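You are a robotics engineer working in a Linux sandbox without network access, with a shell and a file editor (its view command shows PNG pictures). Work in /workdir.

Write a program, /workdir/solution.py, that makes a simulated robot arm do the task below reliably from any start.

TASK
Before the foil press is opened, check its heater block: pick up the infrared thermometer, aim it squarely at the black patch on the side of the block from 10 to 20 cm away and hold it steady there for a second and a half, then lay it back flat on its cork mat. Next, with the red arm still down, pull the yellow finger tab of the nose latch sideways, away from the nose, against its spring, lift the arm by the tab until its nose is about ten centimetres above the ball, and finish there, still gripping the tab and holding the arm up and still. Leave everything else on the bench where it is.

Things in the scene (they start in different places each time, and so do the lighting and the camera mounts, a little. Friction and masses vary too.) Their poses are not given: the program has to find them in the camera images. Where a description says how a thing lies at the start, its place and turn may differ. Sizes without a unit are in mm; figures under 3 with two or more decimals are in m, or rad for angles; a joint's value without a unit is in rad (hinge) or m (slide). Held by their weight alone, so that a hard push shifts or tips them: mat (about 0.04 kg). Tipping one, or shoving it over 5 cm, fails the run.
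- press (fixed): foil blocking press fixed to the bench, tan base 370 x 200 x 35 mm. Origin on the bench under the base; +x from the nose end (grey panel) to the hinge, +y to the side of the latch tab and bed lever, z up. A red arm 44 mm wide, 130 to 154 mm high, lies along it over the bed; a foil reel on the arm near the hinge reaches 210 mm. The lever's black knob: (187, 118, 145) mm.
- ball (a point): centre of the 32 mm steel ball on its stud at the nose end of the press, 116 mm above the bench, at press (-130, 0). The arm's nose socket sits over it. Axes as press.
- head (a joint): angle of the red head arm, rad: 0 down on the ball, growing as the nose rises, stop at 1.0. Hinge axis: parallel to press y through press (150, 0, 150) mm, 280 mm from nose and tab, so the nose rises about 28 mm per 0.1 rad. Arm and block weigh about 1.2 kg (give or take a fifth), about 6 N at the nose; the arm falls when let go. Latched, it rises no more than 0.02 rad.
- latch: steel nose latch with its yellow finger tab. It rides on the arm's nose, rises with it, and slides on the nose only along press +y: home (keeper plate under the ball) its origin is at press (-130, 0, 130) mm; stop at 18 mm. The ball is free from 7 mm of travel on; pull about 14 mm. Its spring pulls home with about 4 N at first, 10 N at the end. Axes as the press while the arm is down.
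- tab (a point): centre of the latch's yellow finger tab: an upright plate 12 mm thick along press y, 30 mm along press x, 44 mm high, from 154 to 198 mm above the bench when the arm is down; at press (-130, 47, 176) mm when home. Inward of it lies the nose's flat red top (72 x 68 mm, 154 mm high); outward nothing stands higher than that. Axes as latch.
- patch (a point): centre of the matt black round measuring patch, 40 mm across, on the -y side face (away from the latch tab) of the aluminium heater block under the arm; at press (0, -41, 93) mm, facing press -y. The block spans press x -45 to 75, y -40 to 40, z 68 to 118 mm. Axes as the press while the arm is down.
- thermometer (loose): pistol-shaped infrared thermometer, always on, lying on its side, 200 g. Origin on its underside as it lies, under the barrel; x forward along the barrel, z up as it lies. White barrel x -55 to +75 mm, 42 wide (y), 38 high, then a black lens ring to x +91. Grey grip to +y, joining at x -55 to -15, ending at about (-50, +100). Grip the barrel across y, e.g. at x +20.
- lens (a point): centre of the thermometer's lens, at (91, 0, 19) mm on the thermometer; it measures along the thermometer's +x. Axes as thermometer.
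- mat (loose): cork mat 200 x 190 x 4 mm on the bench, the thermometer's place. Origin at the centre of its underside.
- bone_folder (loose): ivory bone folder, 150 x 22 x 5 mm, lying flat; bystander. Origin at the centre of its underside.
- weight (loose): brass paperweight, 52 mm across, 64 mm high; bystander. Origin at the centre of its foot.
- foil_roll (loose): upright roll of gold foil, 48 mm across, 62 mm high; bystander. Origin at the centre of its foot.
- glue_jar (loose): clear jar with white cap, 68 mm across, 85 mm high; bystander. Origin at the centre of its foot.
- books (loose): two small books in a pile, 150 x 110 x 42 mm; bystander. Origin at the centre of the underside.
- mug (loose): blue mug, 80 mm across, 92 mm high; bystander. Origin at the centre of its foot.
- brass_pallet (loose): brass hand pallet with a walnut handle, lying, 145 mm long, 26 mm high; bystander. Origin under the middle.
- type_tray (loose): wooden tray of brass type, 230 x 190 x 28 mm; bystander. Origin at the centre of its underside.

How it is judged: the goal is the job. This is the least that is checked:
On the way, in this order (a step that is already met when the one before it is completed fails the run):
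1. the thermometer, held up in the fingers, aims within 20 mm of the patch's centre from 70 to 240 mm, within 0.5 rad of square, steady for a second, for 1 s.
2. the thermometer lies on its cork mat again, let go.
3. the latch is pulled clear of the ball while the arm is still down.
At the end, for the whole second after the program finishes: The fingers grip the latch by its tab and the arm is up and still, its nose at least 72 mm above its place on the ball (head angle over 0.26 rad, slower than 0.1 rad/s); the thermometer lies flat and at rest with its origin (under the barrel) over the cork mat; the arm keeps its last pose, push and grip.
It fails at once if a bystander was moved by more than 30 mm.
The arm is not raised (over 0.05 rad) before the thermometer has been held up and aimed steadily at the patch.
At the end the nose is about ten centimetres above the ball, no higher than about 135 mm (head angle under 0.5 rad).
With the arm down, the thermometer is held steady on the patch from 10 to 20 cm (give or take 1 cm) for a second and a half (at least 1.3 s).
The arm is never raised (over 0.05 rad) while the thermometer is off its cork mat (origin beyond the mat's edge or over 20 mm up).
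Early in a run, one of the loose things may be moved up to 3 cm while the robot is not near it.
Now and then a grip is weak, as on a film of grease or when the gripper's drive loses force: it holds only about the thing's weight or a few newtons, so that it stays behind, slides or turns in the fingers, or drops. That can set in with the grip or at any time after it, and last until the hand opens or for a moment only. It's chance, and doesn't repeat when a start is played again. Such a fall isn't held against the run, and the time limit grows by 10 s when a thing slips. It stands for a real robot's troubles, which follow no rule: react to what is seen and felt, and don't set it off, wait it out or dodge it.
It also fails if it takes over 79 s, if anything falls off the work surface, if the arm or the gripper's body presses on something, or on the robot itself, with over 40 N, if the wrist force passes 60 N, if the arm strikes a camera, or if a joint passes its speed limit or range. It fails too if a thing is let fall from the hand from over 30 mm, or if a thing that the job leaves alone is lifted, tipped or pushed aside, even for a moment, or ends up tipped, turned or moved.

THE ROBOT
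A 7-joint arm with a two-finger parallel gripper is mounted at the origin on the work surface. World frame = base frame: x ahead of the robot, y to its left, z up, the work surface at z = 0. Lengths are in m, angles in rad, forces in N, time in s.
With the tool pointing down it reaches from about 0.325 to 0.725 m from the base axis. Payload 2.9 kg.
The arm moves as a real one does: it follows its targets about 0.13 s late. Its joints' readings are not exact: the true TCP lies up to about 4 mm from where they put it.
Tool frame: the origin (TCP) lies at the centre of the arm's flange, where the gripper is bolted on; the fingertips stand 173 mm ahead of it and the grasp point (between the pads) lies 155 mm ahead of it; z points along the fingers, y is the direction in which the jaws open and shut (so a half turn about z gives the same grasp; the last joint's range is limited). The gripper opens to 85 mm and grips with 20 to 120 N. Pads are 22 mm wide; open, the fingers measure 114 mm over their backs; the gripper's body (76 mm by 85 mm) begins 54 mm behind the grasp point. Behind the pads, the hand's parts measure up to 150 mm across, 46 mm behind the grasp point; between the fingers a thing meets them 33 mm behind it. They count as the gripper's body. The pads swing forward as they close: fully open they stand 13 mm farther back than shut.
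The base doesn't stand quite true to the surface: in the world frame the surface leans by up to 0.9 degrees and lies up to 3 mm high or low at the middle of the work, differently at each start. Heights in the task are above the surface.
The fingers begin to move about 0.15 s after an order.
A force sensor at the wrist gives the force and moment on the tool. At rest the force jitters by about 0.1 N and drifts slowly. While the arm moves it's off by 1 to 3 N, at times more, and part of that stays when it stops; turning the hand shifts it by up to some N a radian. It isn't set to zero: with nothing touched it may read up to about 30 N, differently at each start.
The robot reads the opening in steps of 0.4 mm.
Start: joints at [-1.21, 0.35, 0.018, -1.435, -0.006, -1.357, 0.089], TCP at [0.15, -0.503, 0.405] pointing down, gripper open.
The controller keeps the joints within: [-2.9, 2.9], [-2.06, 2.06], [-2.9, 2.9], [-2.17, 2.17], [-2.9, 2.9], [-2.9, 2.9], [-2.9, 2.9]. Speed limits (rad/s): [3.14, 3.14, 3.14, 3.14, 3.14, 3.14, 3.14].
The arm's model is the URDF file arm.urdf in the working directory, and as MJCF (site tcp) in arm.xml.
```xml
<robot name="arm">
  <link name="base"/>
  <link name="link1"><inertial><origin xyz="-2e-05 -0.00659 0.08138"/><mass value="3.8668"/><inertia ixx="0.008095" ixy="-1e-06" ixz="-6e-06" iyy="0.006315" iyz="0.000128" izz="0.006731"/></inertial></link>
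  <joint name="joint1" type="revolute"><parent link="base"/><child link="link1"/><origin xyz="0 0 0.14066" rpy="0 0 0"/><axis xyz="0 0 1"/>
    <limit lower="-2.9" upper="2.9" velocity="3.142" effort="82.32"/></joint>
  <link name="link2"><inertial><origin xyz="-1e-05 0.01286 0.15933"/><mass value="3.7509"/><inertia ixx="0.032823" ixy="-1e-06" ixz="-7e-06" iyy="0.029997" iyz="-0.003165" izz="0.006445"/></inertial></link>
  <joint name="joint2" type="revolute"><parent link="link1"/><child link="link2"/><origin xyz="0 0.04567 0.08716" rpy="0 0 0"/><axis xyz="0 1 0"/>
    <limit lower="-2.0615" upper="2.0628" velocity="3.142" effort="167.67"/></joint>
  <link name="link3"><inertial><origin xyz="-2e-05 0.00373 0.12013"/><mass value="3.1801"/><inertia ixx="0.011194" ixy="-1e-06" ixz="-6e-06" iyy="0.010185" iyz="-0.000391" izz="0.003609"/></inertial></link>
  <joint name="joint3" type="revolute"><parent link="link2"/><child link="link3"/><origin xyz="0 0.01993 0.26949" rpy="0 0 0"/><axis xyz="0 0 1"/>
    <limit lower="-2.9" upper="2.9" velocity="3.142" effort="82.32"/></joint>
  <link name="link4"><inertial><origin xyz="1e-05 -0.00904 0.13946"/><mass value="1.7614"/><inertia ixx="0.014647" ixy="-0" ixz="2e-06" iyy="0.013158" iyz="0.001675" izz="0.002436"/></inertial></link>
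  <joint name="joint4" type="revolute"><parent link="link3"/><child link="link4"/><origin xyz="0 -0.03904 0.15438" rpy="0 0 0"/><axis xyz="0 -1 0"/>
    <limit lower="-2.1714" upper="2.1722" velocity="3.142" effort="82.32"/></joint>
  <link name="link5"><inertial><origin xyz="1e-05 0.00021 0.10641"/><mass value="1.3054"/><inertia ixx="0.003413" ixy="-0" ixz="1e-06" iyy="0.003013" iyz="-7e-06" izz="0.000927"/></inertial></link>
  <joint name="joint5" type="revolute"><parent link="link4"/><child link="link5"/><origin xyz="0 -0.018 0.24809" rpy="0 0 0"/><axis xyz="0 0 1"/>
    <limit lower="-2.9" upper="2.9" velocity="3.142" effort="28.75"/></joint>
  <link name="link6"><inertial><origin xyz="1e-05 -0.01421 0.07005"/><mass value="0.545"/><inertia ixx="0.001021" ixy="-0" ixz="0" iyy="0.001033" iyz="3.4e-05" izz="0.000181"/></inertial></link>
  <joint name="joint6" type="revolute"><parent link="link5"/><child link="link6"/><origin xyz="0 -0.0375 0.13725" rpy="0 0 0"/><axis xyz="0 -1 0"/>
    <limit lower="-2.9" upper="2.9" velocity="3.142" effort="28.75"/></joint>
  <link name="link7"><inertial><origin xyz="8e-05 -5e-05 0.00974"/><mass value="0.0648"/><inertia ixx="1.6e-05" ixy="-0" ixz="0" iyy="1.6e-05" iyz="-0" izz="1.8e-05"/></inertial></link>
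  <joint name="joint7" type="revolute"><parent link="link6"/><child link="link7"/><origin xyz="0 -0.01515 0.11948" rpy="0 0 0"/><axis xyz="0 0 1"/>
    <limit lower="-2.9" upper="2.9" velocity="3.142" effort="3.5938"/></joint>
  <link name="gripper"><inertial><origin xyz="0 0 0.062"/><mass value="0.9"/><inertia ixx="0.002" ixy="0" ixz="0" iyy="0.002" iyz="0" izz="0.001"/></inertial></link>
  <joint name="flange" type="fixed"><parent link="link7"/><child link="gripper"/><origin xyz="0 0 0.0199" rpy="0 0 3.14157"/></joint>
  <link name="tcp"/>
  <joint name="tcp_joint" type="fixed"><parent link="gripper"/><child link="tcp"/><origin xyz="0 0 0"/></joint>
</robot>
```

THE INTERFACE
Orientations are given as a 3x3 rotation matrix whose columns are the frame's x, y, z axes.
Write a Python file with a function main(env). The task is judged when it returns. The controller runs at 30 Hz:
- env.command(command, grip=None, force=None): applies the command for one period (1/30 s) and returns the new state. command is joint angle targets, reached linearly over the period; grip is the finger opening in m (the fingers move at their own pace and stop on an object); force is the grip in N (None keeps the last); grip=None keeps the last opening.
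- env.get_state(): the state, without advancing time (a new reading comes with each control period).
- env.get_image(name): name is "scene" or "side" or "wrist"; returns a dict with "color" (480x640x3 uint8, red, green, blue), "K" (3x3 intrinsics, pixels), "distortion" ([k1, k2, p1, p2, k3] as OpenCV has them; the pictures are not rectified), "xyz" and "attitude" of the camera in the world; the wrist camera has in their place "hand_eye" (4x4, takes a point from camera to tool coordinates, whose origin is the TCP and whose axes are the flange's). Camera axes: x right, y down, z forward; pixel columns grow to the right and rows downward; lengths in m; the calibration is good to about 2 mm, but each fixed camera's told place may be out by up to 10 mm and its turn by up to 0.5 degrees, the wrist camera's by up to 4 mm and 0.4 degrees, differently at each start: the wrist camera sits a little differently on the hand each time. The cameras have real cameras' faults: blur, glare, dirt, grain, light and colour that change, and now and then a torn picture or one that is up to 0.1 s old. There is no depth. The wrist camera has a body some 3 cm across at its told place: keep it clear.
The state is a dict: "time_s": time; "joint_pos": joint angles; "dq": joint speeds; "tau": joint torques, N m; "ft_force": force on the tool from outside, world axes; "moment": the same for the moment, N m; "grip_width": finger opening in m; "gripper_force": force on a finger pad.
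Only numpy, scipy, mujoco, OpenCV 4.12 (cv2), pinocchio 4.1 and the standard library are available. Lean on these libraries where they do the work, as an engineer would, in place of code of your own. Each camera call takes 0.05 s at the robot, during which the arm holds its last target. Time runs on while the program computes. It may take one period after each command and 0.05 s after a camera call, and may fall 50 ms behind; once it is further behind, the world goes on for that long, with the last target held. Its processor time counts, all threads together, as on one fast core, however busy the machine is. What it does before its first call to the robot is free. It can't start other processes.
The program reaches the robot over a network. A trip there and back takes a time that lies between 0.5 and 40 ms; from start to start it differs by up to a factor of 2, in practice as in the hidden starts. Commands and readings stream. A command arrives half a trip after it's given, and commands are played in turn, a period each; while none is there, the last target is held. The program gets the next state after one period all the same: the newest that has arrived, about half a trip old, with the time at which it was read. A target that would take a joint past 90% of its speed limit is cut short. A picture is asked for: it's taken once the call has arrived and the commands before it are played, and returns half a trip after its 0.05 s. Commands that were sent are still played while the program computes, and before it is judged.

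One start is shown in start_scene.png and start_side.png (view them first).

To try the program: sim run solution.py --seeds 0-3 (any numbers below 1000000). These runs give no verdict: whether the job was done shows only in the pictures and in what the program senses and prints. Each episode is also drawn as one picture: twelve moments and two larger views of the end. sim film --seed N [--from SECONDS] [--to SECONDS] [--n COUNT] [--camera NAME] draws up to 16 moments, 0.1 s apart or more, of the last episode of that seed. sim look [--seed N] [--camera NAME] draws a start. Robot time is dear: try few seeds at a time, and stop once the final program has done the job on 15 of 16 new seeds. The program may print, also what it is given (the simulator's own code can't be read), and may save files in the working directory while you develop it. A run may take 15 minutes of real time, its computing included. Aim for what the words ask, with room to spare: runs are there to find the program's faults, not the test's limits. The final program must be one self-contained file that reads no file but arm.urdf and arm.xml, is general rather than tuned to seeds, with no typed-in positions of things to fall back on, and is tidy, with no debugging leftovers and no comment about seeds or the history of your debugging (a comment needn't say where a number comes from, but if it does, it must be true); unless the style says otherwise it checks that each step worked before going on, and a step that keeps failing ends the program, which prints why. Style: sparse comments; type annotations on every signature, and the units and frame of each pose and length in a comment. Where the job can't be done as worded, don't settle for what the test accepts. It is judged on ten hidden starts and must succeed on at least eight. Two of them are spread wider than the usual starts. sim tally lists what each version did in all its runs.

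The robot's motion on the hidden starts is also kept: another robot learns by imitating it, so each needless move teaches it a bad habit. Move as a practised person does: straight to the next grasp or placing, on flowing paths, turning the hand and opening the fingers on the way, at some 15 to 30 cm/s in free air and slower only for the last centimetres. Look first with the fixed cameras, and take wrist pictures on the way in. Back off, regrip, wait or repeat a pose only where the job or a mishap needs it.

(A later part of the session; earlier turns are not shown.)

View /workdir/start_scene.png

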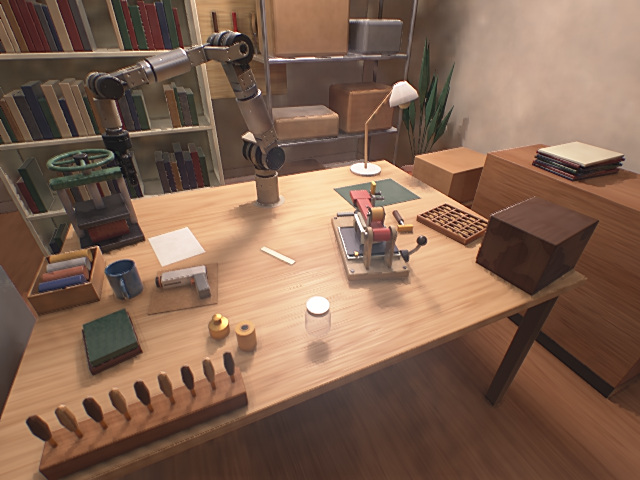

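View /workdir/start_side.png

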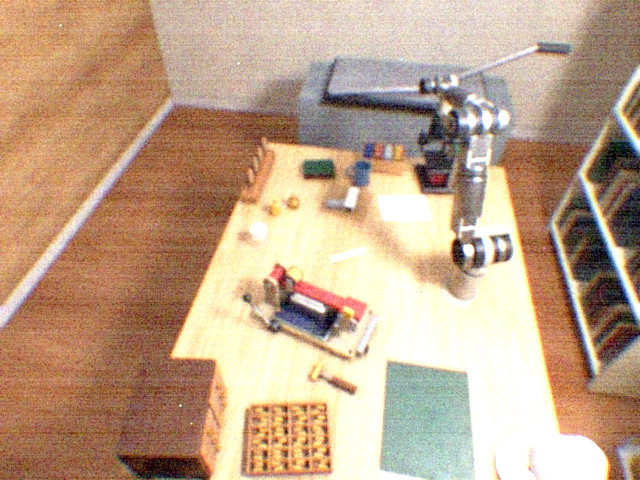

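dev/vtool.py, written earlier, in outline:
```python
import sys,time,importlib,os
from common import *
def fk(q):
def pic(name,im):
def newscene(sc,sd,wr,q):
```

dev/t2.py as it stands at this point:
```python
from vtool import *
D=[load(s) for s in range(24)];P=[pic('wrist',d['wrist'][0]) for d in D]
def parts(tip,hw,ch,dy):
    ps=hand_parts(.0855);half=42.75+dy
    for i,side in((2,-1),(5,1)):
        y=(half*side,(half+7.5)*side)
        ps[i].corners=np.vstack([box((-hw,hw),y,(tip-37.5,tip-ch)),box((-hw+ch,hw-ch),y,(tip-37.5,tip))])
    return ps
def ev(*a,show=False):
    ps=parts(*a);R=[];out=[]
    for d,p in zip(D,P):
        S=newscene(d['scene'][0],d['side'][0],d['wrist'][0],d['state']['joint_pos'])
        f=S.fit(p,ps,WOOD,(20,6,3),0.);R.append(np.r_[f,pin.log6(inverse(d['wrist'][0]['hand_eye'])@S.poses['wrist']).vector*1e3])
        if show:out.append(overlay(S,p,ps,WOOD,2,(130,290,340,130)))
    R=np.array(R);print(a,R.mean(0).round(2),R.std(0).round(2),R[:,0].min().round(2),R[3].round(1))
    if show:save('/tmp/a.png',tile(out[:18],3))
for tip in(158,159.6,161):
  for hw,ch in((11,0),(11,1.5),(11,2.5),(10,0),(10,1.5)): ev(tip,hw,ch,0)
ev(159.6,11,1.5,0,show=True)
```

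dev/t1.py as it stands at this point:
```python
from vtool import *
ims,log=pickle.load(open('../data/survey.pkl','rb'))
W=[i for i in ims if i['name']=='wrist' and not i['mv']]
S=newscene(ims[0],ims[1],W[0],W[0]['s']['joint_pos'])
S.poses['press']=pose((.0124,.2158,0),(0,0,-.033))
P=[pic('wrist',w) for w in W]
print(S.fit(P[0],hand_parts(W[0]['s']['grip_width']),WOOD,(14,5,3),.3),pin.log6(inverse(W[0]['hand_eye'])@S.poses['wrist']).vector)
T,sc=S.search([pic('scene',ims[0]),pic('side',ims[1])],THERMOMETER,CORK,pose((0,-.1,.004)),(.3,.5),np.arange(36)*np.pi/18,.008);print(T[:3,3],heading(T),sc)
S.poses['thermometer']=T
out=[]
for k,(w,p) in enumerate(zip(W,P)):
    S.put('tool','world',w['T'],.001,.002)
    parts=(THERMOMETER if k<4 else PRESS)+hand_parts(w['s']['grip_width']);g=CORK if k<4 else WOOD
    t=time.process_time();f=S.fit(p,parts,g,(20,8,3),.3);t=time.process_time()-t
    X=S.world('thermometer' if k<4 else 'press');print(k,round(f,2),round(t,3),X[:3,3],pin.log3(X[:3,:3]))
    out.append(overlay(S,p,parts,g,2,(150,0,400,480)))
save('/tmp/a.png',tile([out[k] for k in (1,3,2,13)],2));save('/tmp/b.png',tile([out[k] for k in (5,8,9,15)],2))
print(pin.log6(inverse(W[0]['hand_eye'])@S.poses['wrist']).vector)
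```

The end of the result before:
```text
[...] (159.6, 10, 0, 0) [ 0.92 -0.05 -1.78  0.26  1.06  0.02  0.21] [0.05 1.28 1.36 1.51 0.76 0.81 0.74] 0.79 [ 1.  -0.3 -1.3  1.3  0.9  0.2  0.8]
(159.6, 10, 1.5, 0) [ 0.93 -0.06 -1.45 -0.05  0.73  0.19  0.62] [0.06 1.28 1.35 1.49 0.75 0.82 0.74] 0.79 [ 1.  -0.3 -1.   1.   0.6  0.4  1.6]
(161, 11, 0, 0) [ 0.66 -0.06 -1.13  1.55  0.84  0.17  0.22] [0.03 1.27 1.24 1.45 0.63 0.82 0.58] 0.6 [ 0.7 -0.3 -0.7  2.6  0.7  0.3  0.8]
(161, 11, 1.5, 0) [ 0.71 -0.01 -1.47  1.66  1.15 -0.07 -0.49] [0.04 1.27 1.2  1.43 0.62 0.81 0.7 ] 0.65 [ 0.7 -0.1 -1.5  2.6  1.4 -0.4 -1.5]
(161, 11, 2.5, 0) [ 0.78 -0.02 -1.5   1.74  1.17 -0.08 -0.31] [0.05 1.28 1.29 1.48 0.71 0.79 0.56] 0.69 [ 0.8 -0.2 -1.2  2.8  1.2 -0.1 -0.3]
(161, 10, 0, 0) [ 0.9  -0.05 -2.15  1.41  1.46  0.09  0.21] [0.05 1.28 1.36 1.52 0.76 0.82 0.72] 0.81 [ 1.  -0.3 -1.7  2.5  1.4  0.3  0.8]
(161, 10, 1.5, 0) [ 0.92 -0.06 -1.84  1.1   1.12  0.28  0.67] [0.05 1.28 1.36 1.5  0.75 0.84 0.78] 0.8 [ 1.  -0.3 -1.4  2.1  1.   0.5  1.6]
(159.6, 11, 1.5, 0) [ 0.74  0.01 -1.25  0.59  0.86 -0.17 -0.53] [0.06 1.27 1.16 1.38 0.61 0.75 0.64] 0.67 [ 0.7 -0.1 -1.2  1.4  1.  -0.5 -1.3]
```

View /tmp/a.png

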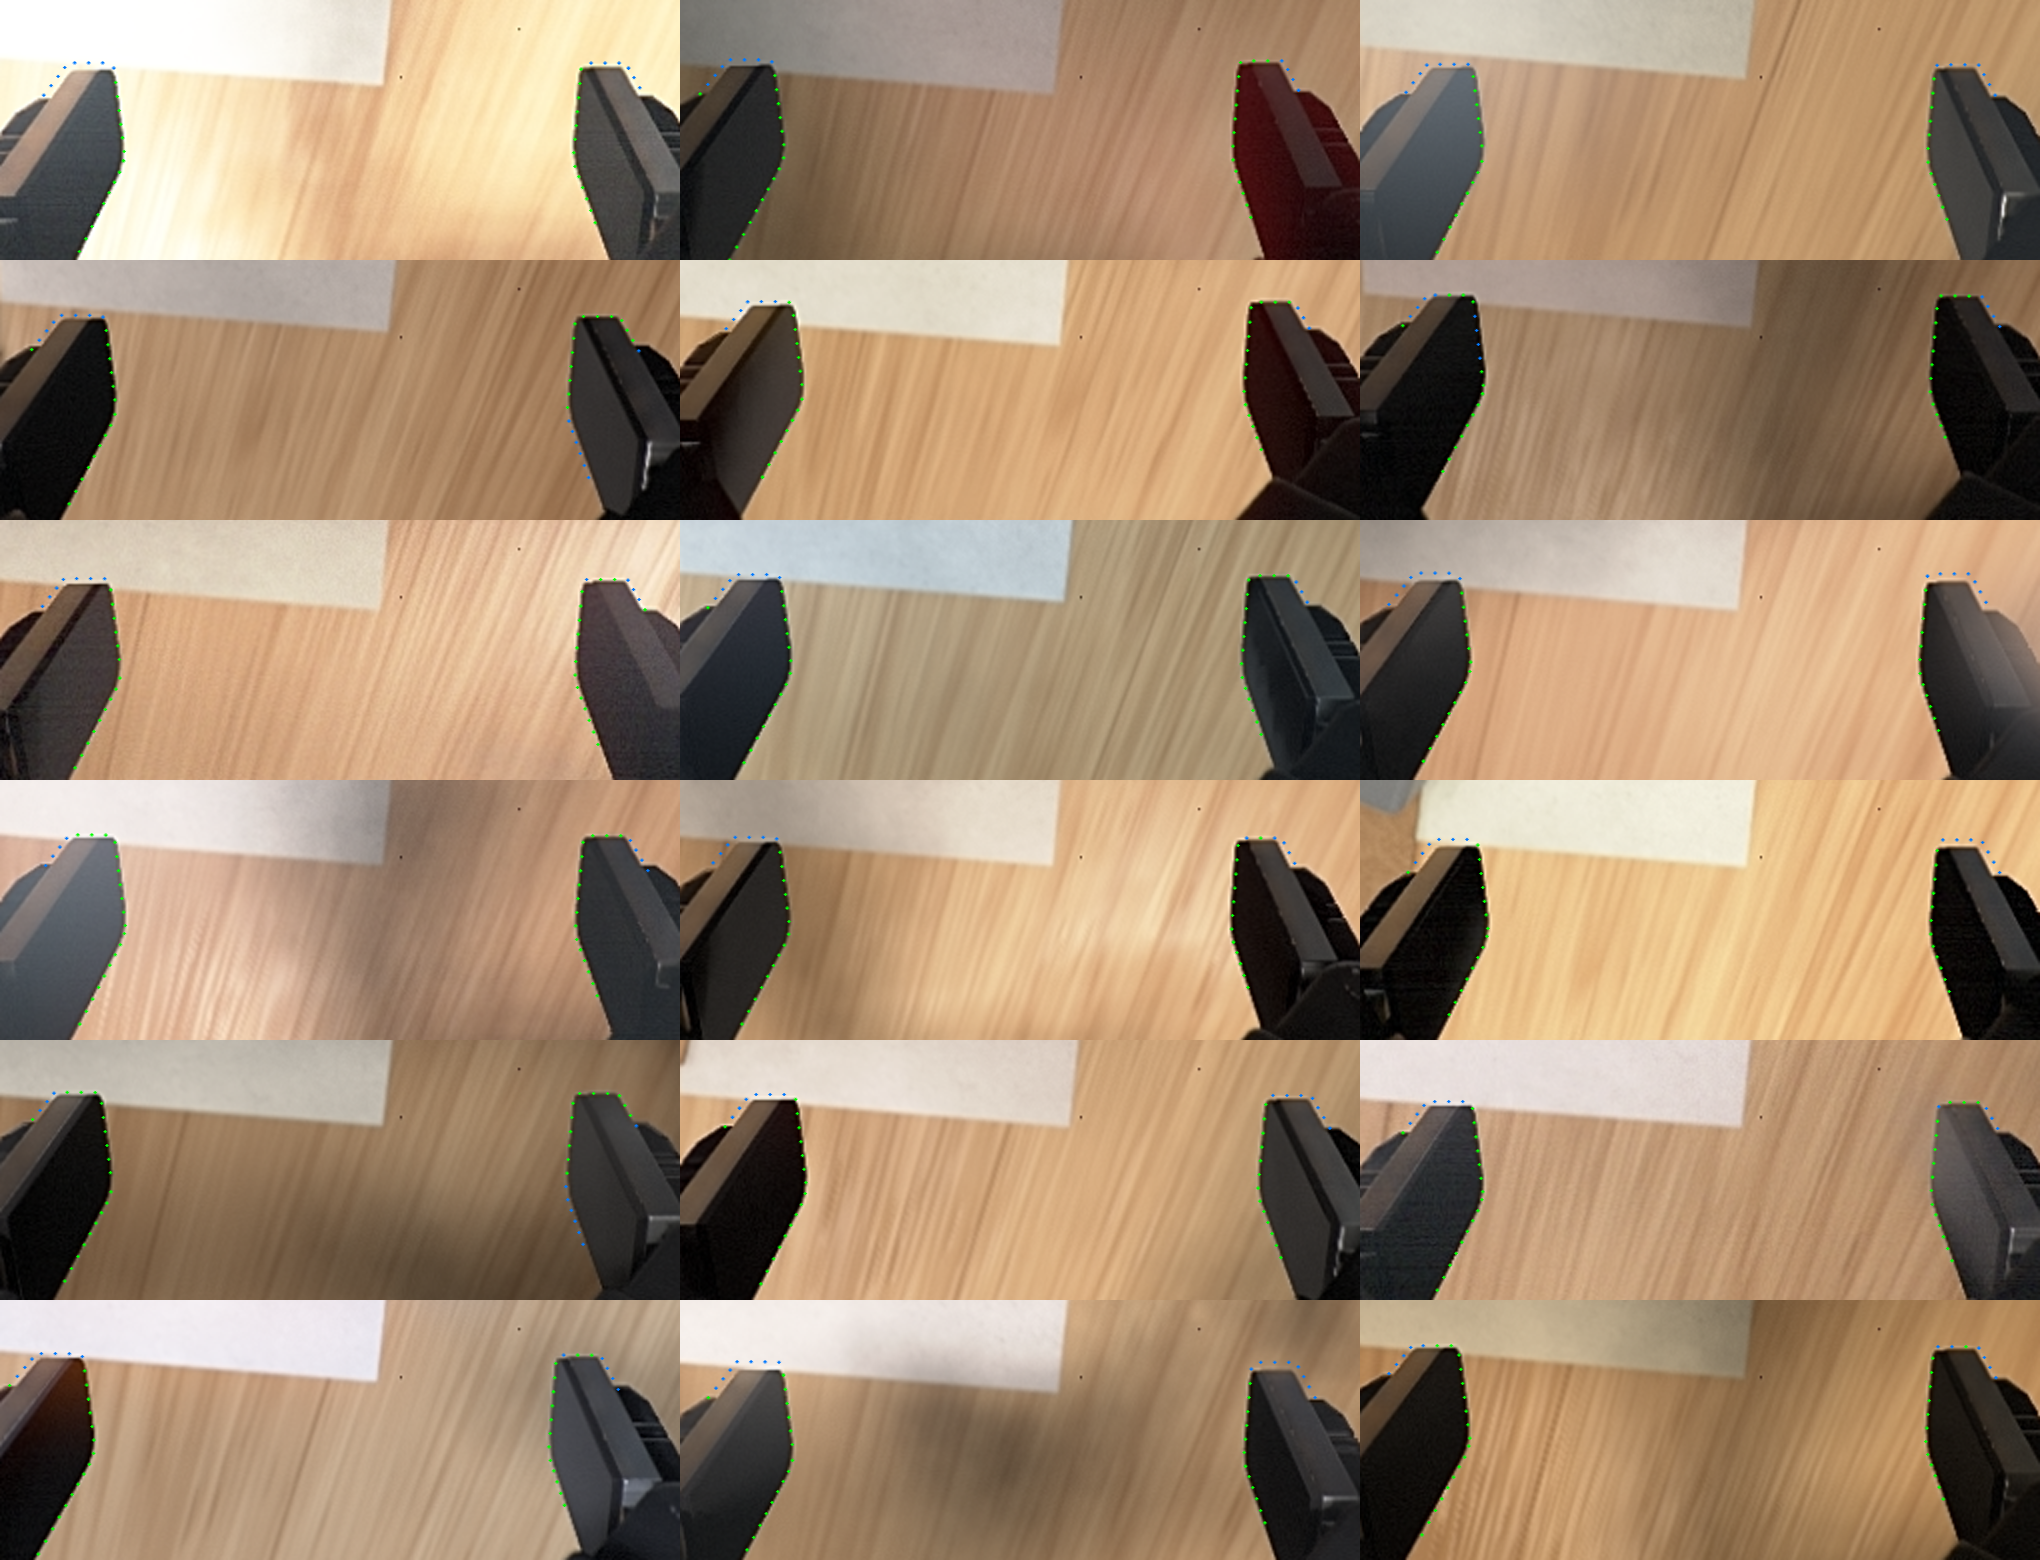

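```bash
cd /workdir/dev; export OMP_NUM_THREADS=1 OPENBLAS_NUM_THREADS=1; sed -i '/^for tip in/,$d' t2.py; cat >> t2.py <<'E'
for a in((156.5,10.3,0,.6),(156,10.3,0,.8),(155.5,10.3,0,1.),(156.5,10.5,1,.7),(156,10.5,0,.9),(156,10.7,1,.9),(157,10.3,1,.7)): ev(*a)
E
python t2.py
cat > t3.py <<'E'
from vtool import *
o1=[];o2=[];R=[]
for s in range(24):
    d=load(s);S=newscene(d['scene'][0],d['side'][0],d['wrist'][0],d['state']['joint_pos'])
    P=[pic(n,d[n][0]) for n in('scene','side')]
    t=time.process_time()
    T,sc=S.search(P,THERMOMETER,CORK,pose((0,0,.004)),(.3,.6),np.arange(24)*np.pi/12,.010)
    T,sc2=S.search(P,THERMOMETER,CORK,T,(.016,.016),np.linspace(-.2,.2,5),.004);S.poses['thermometer']=T
    t1=time.process_time()
    Q,qc=S.search(P,PRESS,WOOD,pose(),(.3,.5),np.arange(24)*np.pi/12,.016)
    Q,qc2=S.search(P,PRESS,WOOD,Q,(.036,.036),np.linspace(-.2,.2,9),.006);S.poses['press']=Q
    t2=time.process_time()
    f=[S.fit(p,PRESS,WOOD,(6,3),0) for p in P[::-1]];t3=time.process_time()
    X=S.world('press')
    print(s,(T[:2,3]+(.5,0)).round(3),'%.2f sc %.2f %.2f |'%(heading(T),sc,sc2),(Q[:2,3]+(.5,0)).round(3),'%.2f sc %.2f %.2f'%(heading(Q),qc,qc2),X[:3,3],'%.3f'%heading(X),np.round(f,2),np.round([t1-t,t2-t1,t3-t2],2))
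    o1+=[overlay(S,p,THERMOMETER,CORK,2,size=(100,80)) for p in P];o2+=[overlay(S,p,PRESS,WOOD,2,size=(160,130)) for p in P]
save('/tmp/a.png',tile(o1,8));save('/tmp/b.png',tile(o2,6))
E
python t3.py
```

View /tmp/a.png

View /tmp/b.png

```text
(156.5, 10.3, 0, 0.6) [ 0.89  0.1  -1.5  -3.71  0.26 -0.12  0.32] [0.12 1.29 1.37 1.23 0.74 0.75 0.58] 0.59 [ 1.  -0.2 -1.  -3.   0.1 -0.2  0.5]
(156, 10.3, 0, 0.8) [ 0.87  0.13 -1.52 -4.55  0.11 -0.1   0.48] [0.14 1.29 1.37 1.07 0.74 0.75 0.56] 0.53 [ 1.  -0.1 -1.  -3.9 -0.  -0.2  0.7]
(155.5, 10.3, 0, 1.0) [ 0.79  0.11 -1.46 -4.74  0.04 -0.1   0.51] [0.23 1.31 1.28 0.79 0.68 0.78 0.62] 0.21 [ 1.  -0.1 -1.  -4.8 -0.2 -0.2  0.8]
(156.5, 10.5, 1, 0.7) [ 0.9   0.11 -1.36 -4.13  0.11 -0.12  0.39] [0.13 1.29 1.36 1.22 0.74 0.77 0.62] 0.53 [ 1.  -0.1 -0.9 -3.3  0.  -0.   1.1]
(156, 10.5, 0, 0.9) [ 0.8   0.2  -1.63 -4.32  0.22 -0.06  0.46] [0.16 1.27 1.32 0.87 0.73 0.74 0.49] 0.36 [ 1.  -0.1 -1.2 -4.1  0.  -0.3  0.4]
(156, 10.7, 1, 0.9) [ 0.81  0.17 -1.4  -4.5   0.06 -0.08  0.5 ] [0.18 1.26 1.33 0.77 0.71 0.75 0.59] 0.41 [ 0.9 -0.1 -1.  -4.1 -0.1 -0.1  0.9]
(157, 10.3, 1, 0.7) [ 0.94  0.09 -1.45 -3.96  0.17 -0.08  0.47] [0.07 1.28 1.37 1.38 0.75 0.78 0.63] 0.74 [ 1.  -0.2 -1.  -3.   0.1 -0.   0.9]
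0 [ 0.54 -0.4 ] 0.89 sc 0.67 0.67 | [0.51  0.156] -0.21 sc 0.66 0.72 [0.5161 0.1511 0.0003] -0.196 [0.62 0.58] [3.08 3.11 0.02]
1 [ 0.574 -0.41 ] 1.57 sc 0.65 0.65 | [0.602 0.166] 0.10 sc 0.52 0.59 [ 0.5992  0.1669 -0.0012] 0.122 [0.54 0.59] [3.26 2.86 0.03]
2 [ 0.646 -0.25 ] 0.95 sc 0.58 0.61 | [0.58 0.07] -0.26 sc 0.73 0.76 [ 0.5802  0.0697 -0.0002] -0.269 [0.6  0.62] [3.24 2.97 0.03]
3 [ 0.446 -0.246] 1.41 sc 0.67 0.69 | [0.516 0.208] -0.05 sc 0.62 0.69 [ 0.5169  0.209  -0.0006] -0.044 [0.52 0.58] [4.13 2.87 0.02]
4 [ 0.554 -0.25 ] 1.31 sc 0.49 0.42 | [0.59  0.134] -0.26 sc 0.69 0.75 [ 0.5915  0.1324 -0.0002] -0.261 [0.6  0.65] [3.17 4.35 0.05]
5 [ 0.436 -0.2  ] 0.95 sc 0.53 0.53 | [0.558 0.262] -0.16 sc 0.56 0.67 [ 0.5582  0.2594 -0.0004] -0.173 [0.47 0.62] [3.93 4.22 0.05]
6 [ 0.57  -0.332] 1.93 sc 0.56 0.57 | [0.586 0.15 ] -0.11 sc 0.59 0.71 [0.5858 0.1502 0.0001] -0.131 [0.57 0.66] [3.53 2.86 0.03]
7 [ 0.48 -0.35] 1.47 sc 0.64 0.59 | [0.522 0.208] -0.21 sc 0.63 0.73 [0.5265 0.2051 0.0006] -0.206 [0.58 0.62] [3.17 3.54 0.03]
8 [ 0.484 -0.294] 1.21 sc 0.49 0.53 | [0.554 0.112] 0.05 sc 0.66 0.69 [ 0.545   0.1143 -0.001 ] 0.055 [0.65 0.6 ] [3.37 3.84 0.04]
9 [ 0.266 -0.358] -2.88 sc 0.48 0.42 | [0.552 0.204] 0.05 sc 0.57 0.62 [ 0.5539  0.2008 -0.0015] 0.057 [0.53 0.56] [3.74 3.47 0.04]
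10 [ 0.6   -0.244] 1.57 sc 0.63 0.66 | [0.574 0.224] -0.26 sc 0.58 0.66 [0.5735 0.2252 0.    ] -0.236 [0.61 0.56] [3.15 4.27 0.05]
11 [ 0.2   -0.424] -1.37 sc 0.46 0.45 | [0.558 0.144] 0.00 sc 0.64 0.70 [ 0.5563  0.1419 -0.0006] 0.012 [0.57 0.62] [4.68 4.16 0.03]
12 [ 0.536 -0.254] 0.95 sc 0.66 0.67 | [0.606 0.102] 0.10 sc 0.53 0.58 [ 0.6029  0.1026 -0.001 ] 0.070 [0.47 0.61] [3.48 2.88 0.03]
13 [ 0.414 -0.432] 1.67 sc 0.59 0.61 | [0.574 0.268] 0.05 sc 0.63 0.75 [ 0.5713  0.2662 -0.001 ] 0.049 [0.56 0.62] [3.53 4.32 0.05]
14 [ 0.51  -0.256] 1.31 sc 0.62 0.58 | [0.558 0.064] -0.21 sc 0.74 0.76 [0.5607 0.0622 0.0002] -0.226 [0.56 0.6 ] [4.37 4.1  0.06]
15 [ 0.494 -0.24 ] 1.93 sc 0.64 0.65 | [0.606 0.134] -0.26 sc 0.57 0.65 [ 0.603   0.1337 -0.0008] -0.284 [0.53 0.62] [5.28 4.3  0.05]
16 [ 0.32  -0.408] 1.77 sc 0.48 0.57 | [0.558 0.266] -0.10 sc 0.44 0.59 [0.5559 0.263  0.0002] -0.072 [0.54 0.59] [3.79 2.91 0.03]
17 [ 0.574 -0.248] 1.41 sc 0.58 0.58 | [0.548 0.156] -0.05 sc 0.70 0.75 [0.5469 0.1537 0.0001] -0.053 [0.6  0.61] [3.23 3.13 0.05]
18 [ 0.536 -0.344] 1.99 sc 0.55 0.58 | [0.58  0.252] -0.26 sc 0.54 0.67 [ 0.5799  0.2492 -0.0004] -0.265 [0.58 0.57] [3.73 3.1  0.03]
19 [ 0.434 -0.28 ] 0.79 sc 0.52 0.49 | [0.564 0.048] -0.10 sc 0.55 0.59 [0.5699 0.0454 0.0005] -0.100 [0.44 0.67] [3.96 4.65 0.05]
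20 [ 0.262 -0.366] -2.88 sc 0.52 0.51 | [0.5   0.262] -0.05 sc 0.64 0.74 [ 0.499   0.2576 -0.0015] -0.066 [0.59 0.62] [5.09 2.96 0.03]
21 [ 0.49  -0.282] -1.93 sc 0.72 0.70 | [0.574 0.278] -0.26 sc 0.56 0.72 [ 0.577   0.2708 -0.0011] -0.270 [0.59 0.57] [3.55 4.37 0.05]
22 [ 0.49  -0.176] 1.21 sc 0.69 0.70 | [0.574 0.154] 0.00 sc 0.67 0.74 [ 0.5753  0.1531 -0.001 ] -0.008 [0.55 0.63] [4.32 3.97 0.05]
23 [ 0.522 -0.316] 1.21 sc 0.60 0.56 | [0.57  0.102] -0.10 sc 0.67 0.77 [ 0.5693  0.1011 -0.    ] -0.118 [0.54 0.64] [3.97 3.24 0.05]
```

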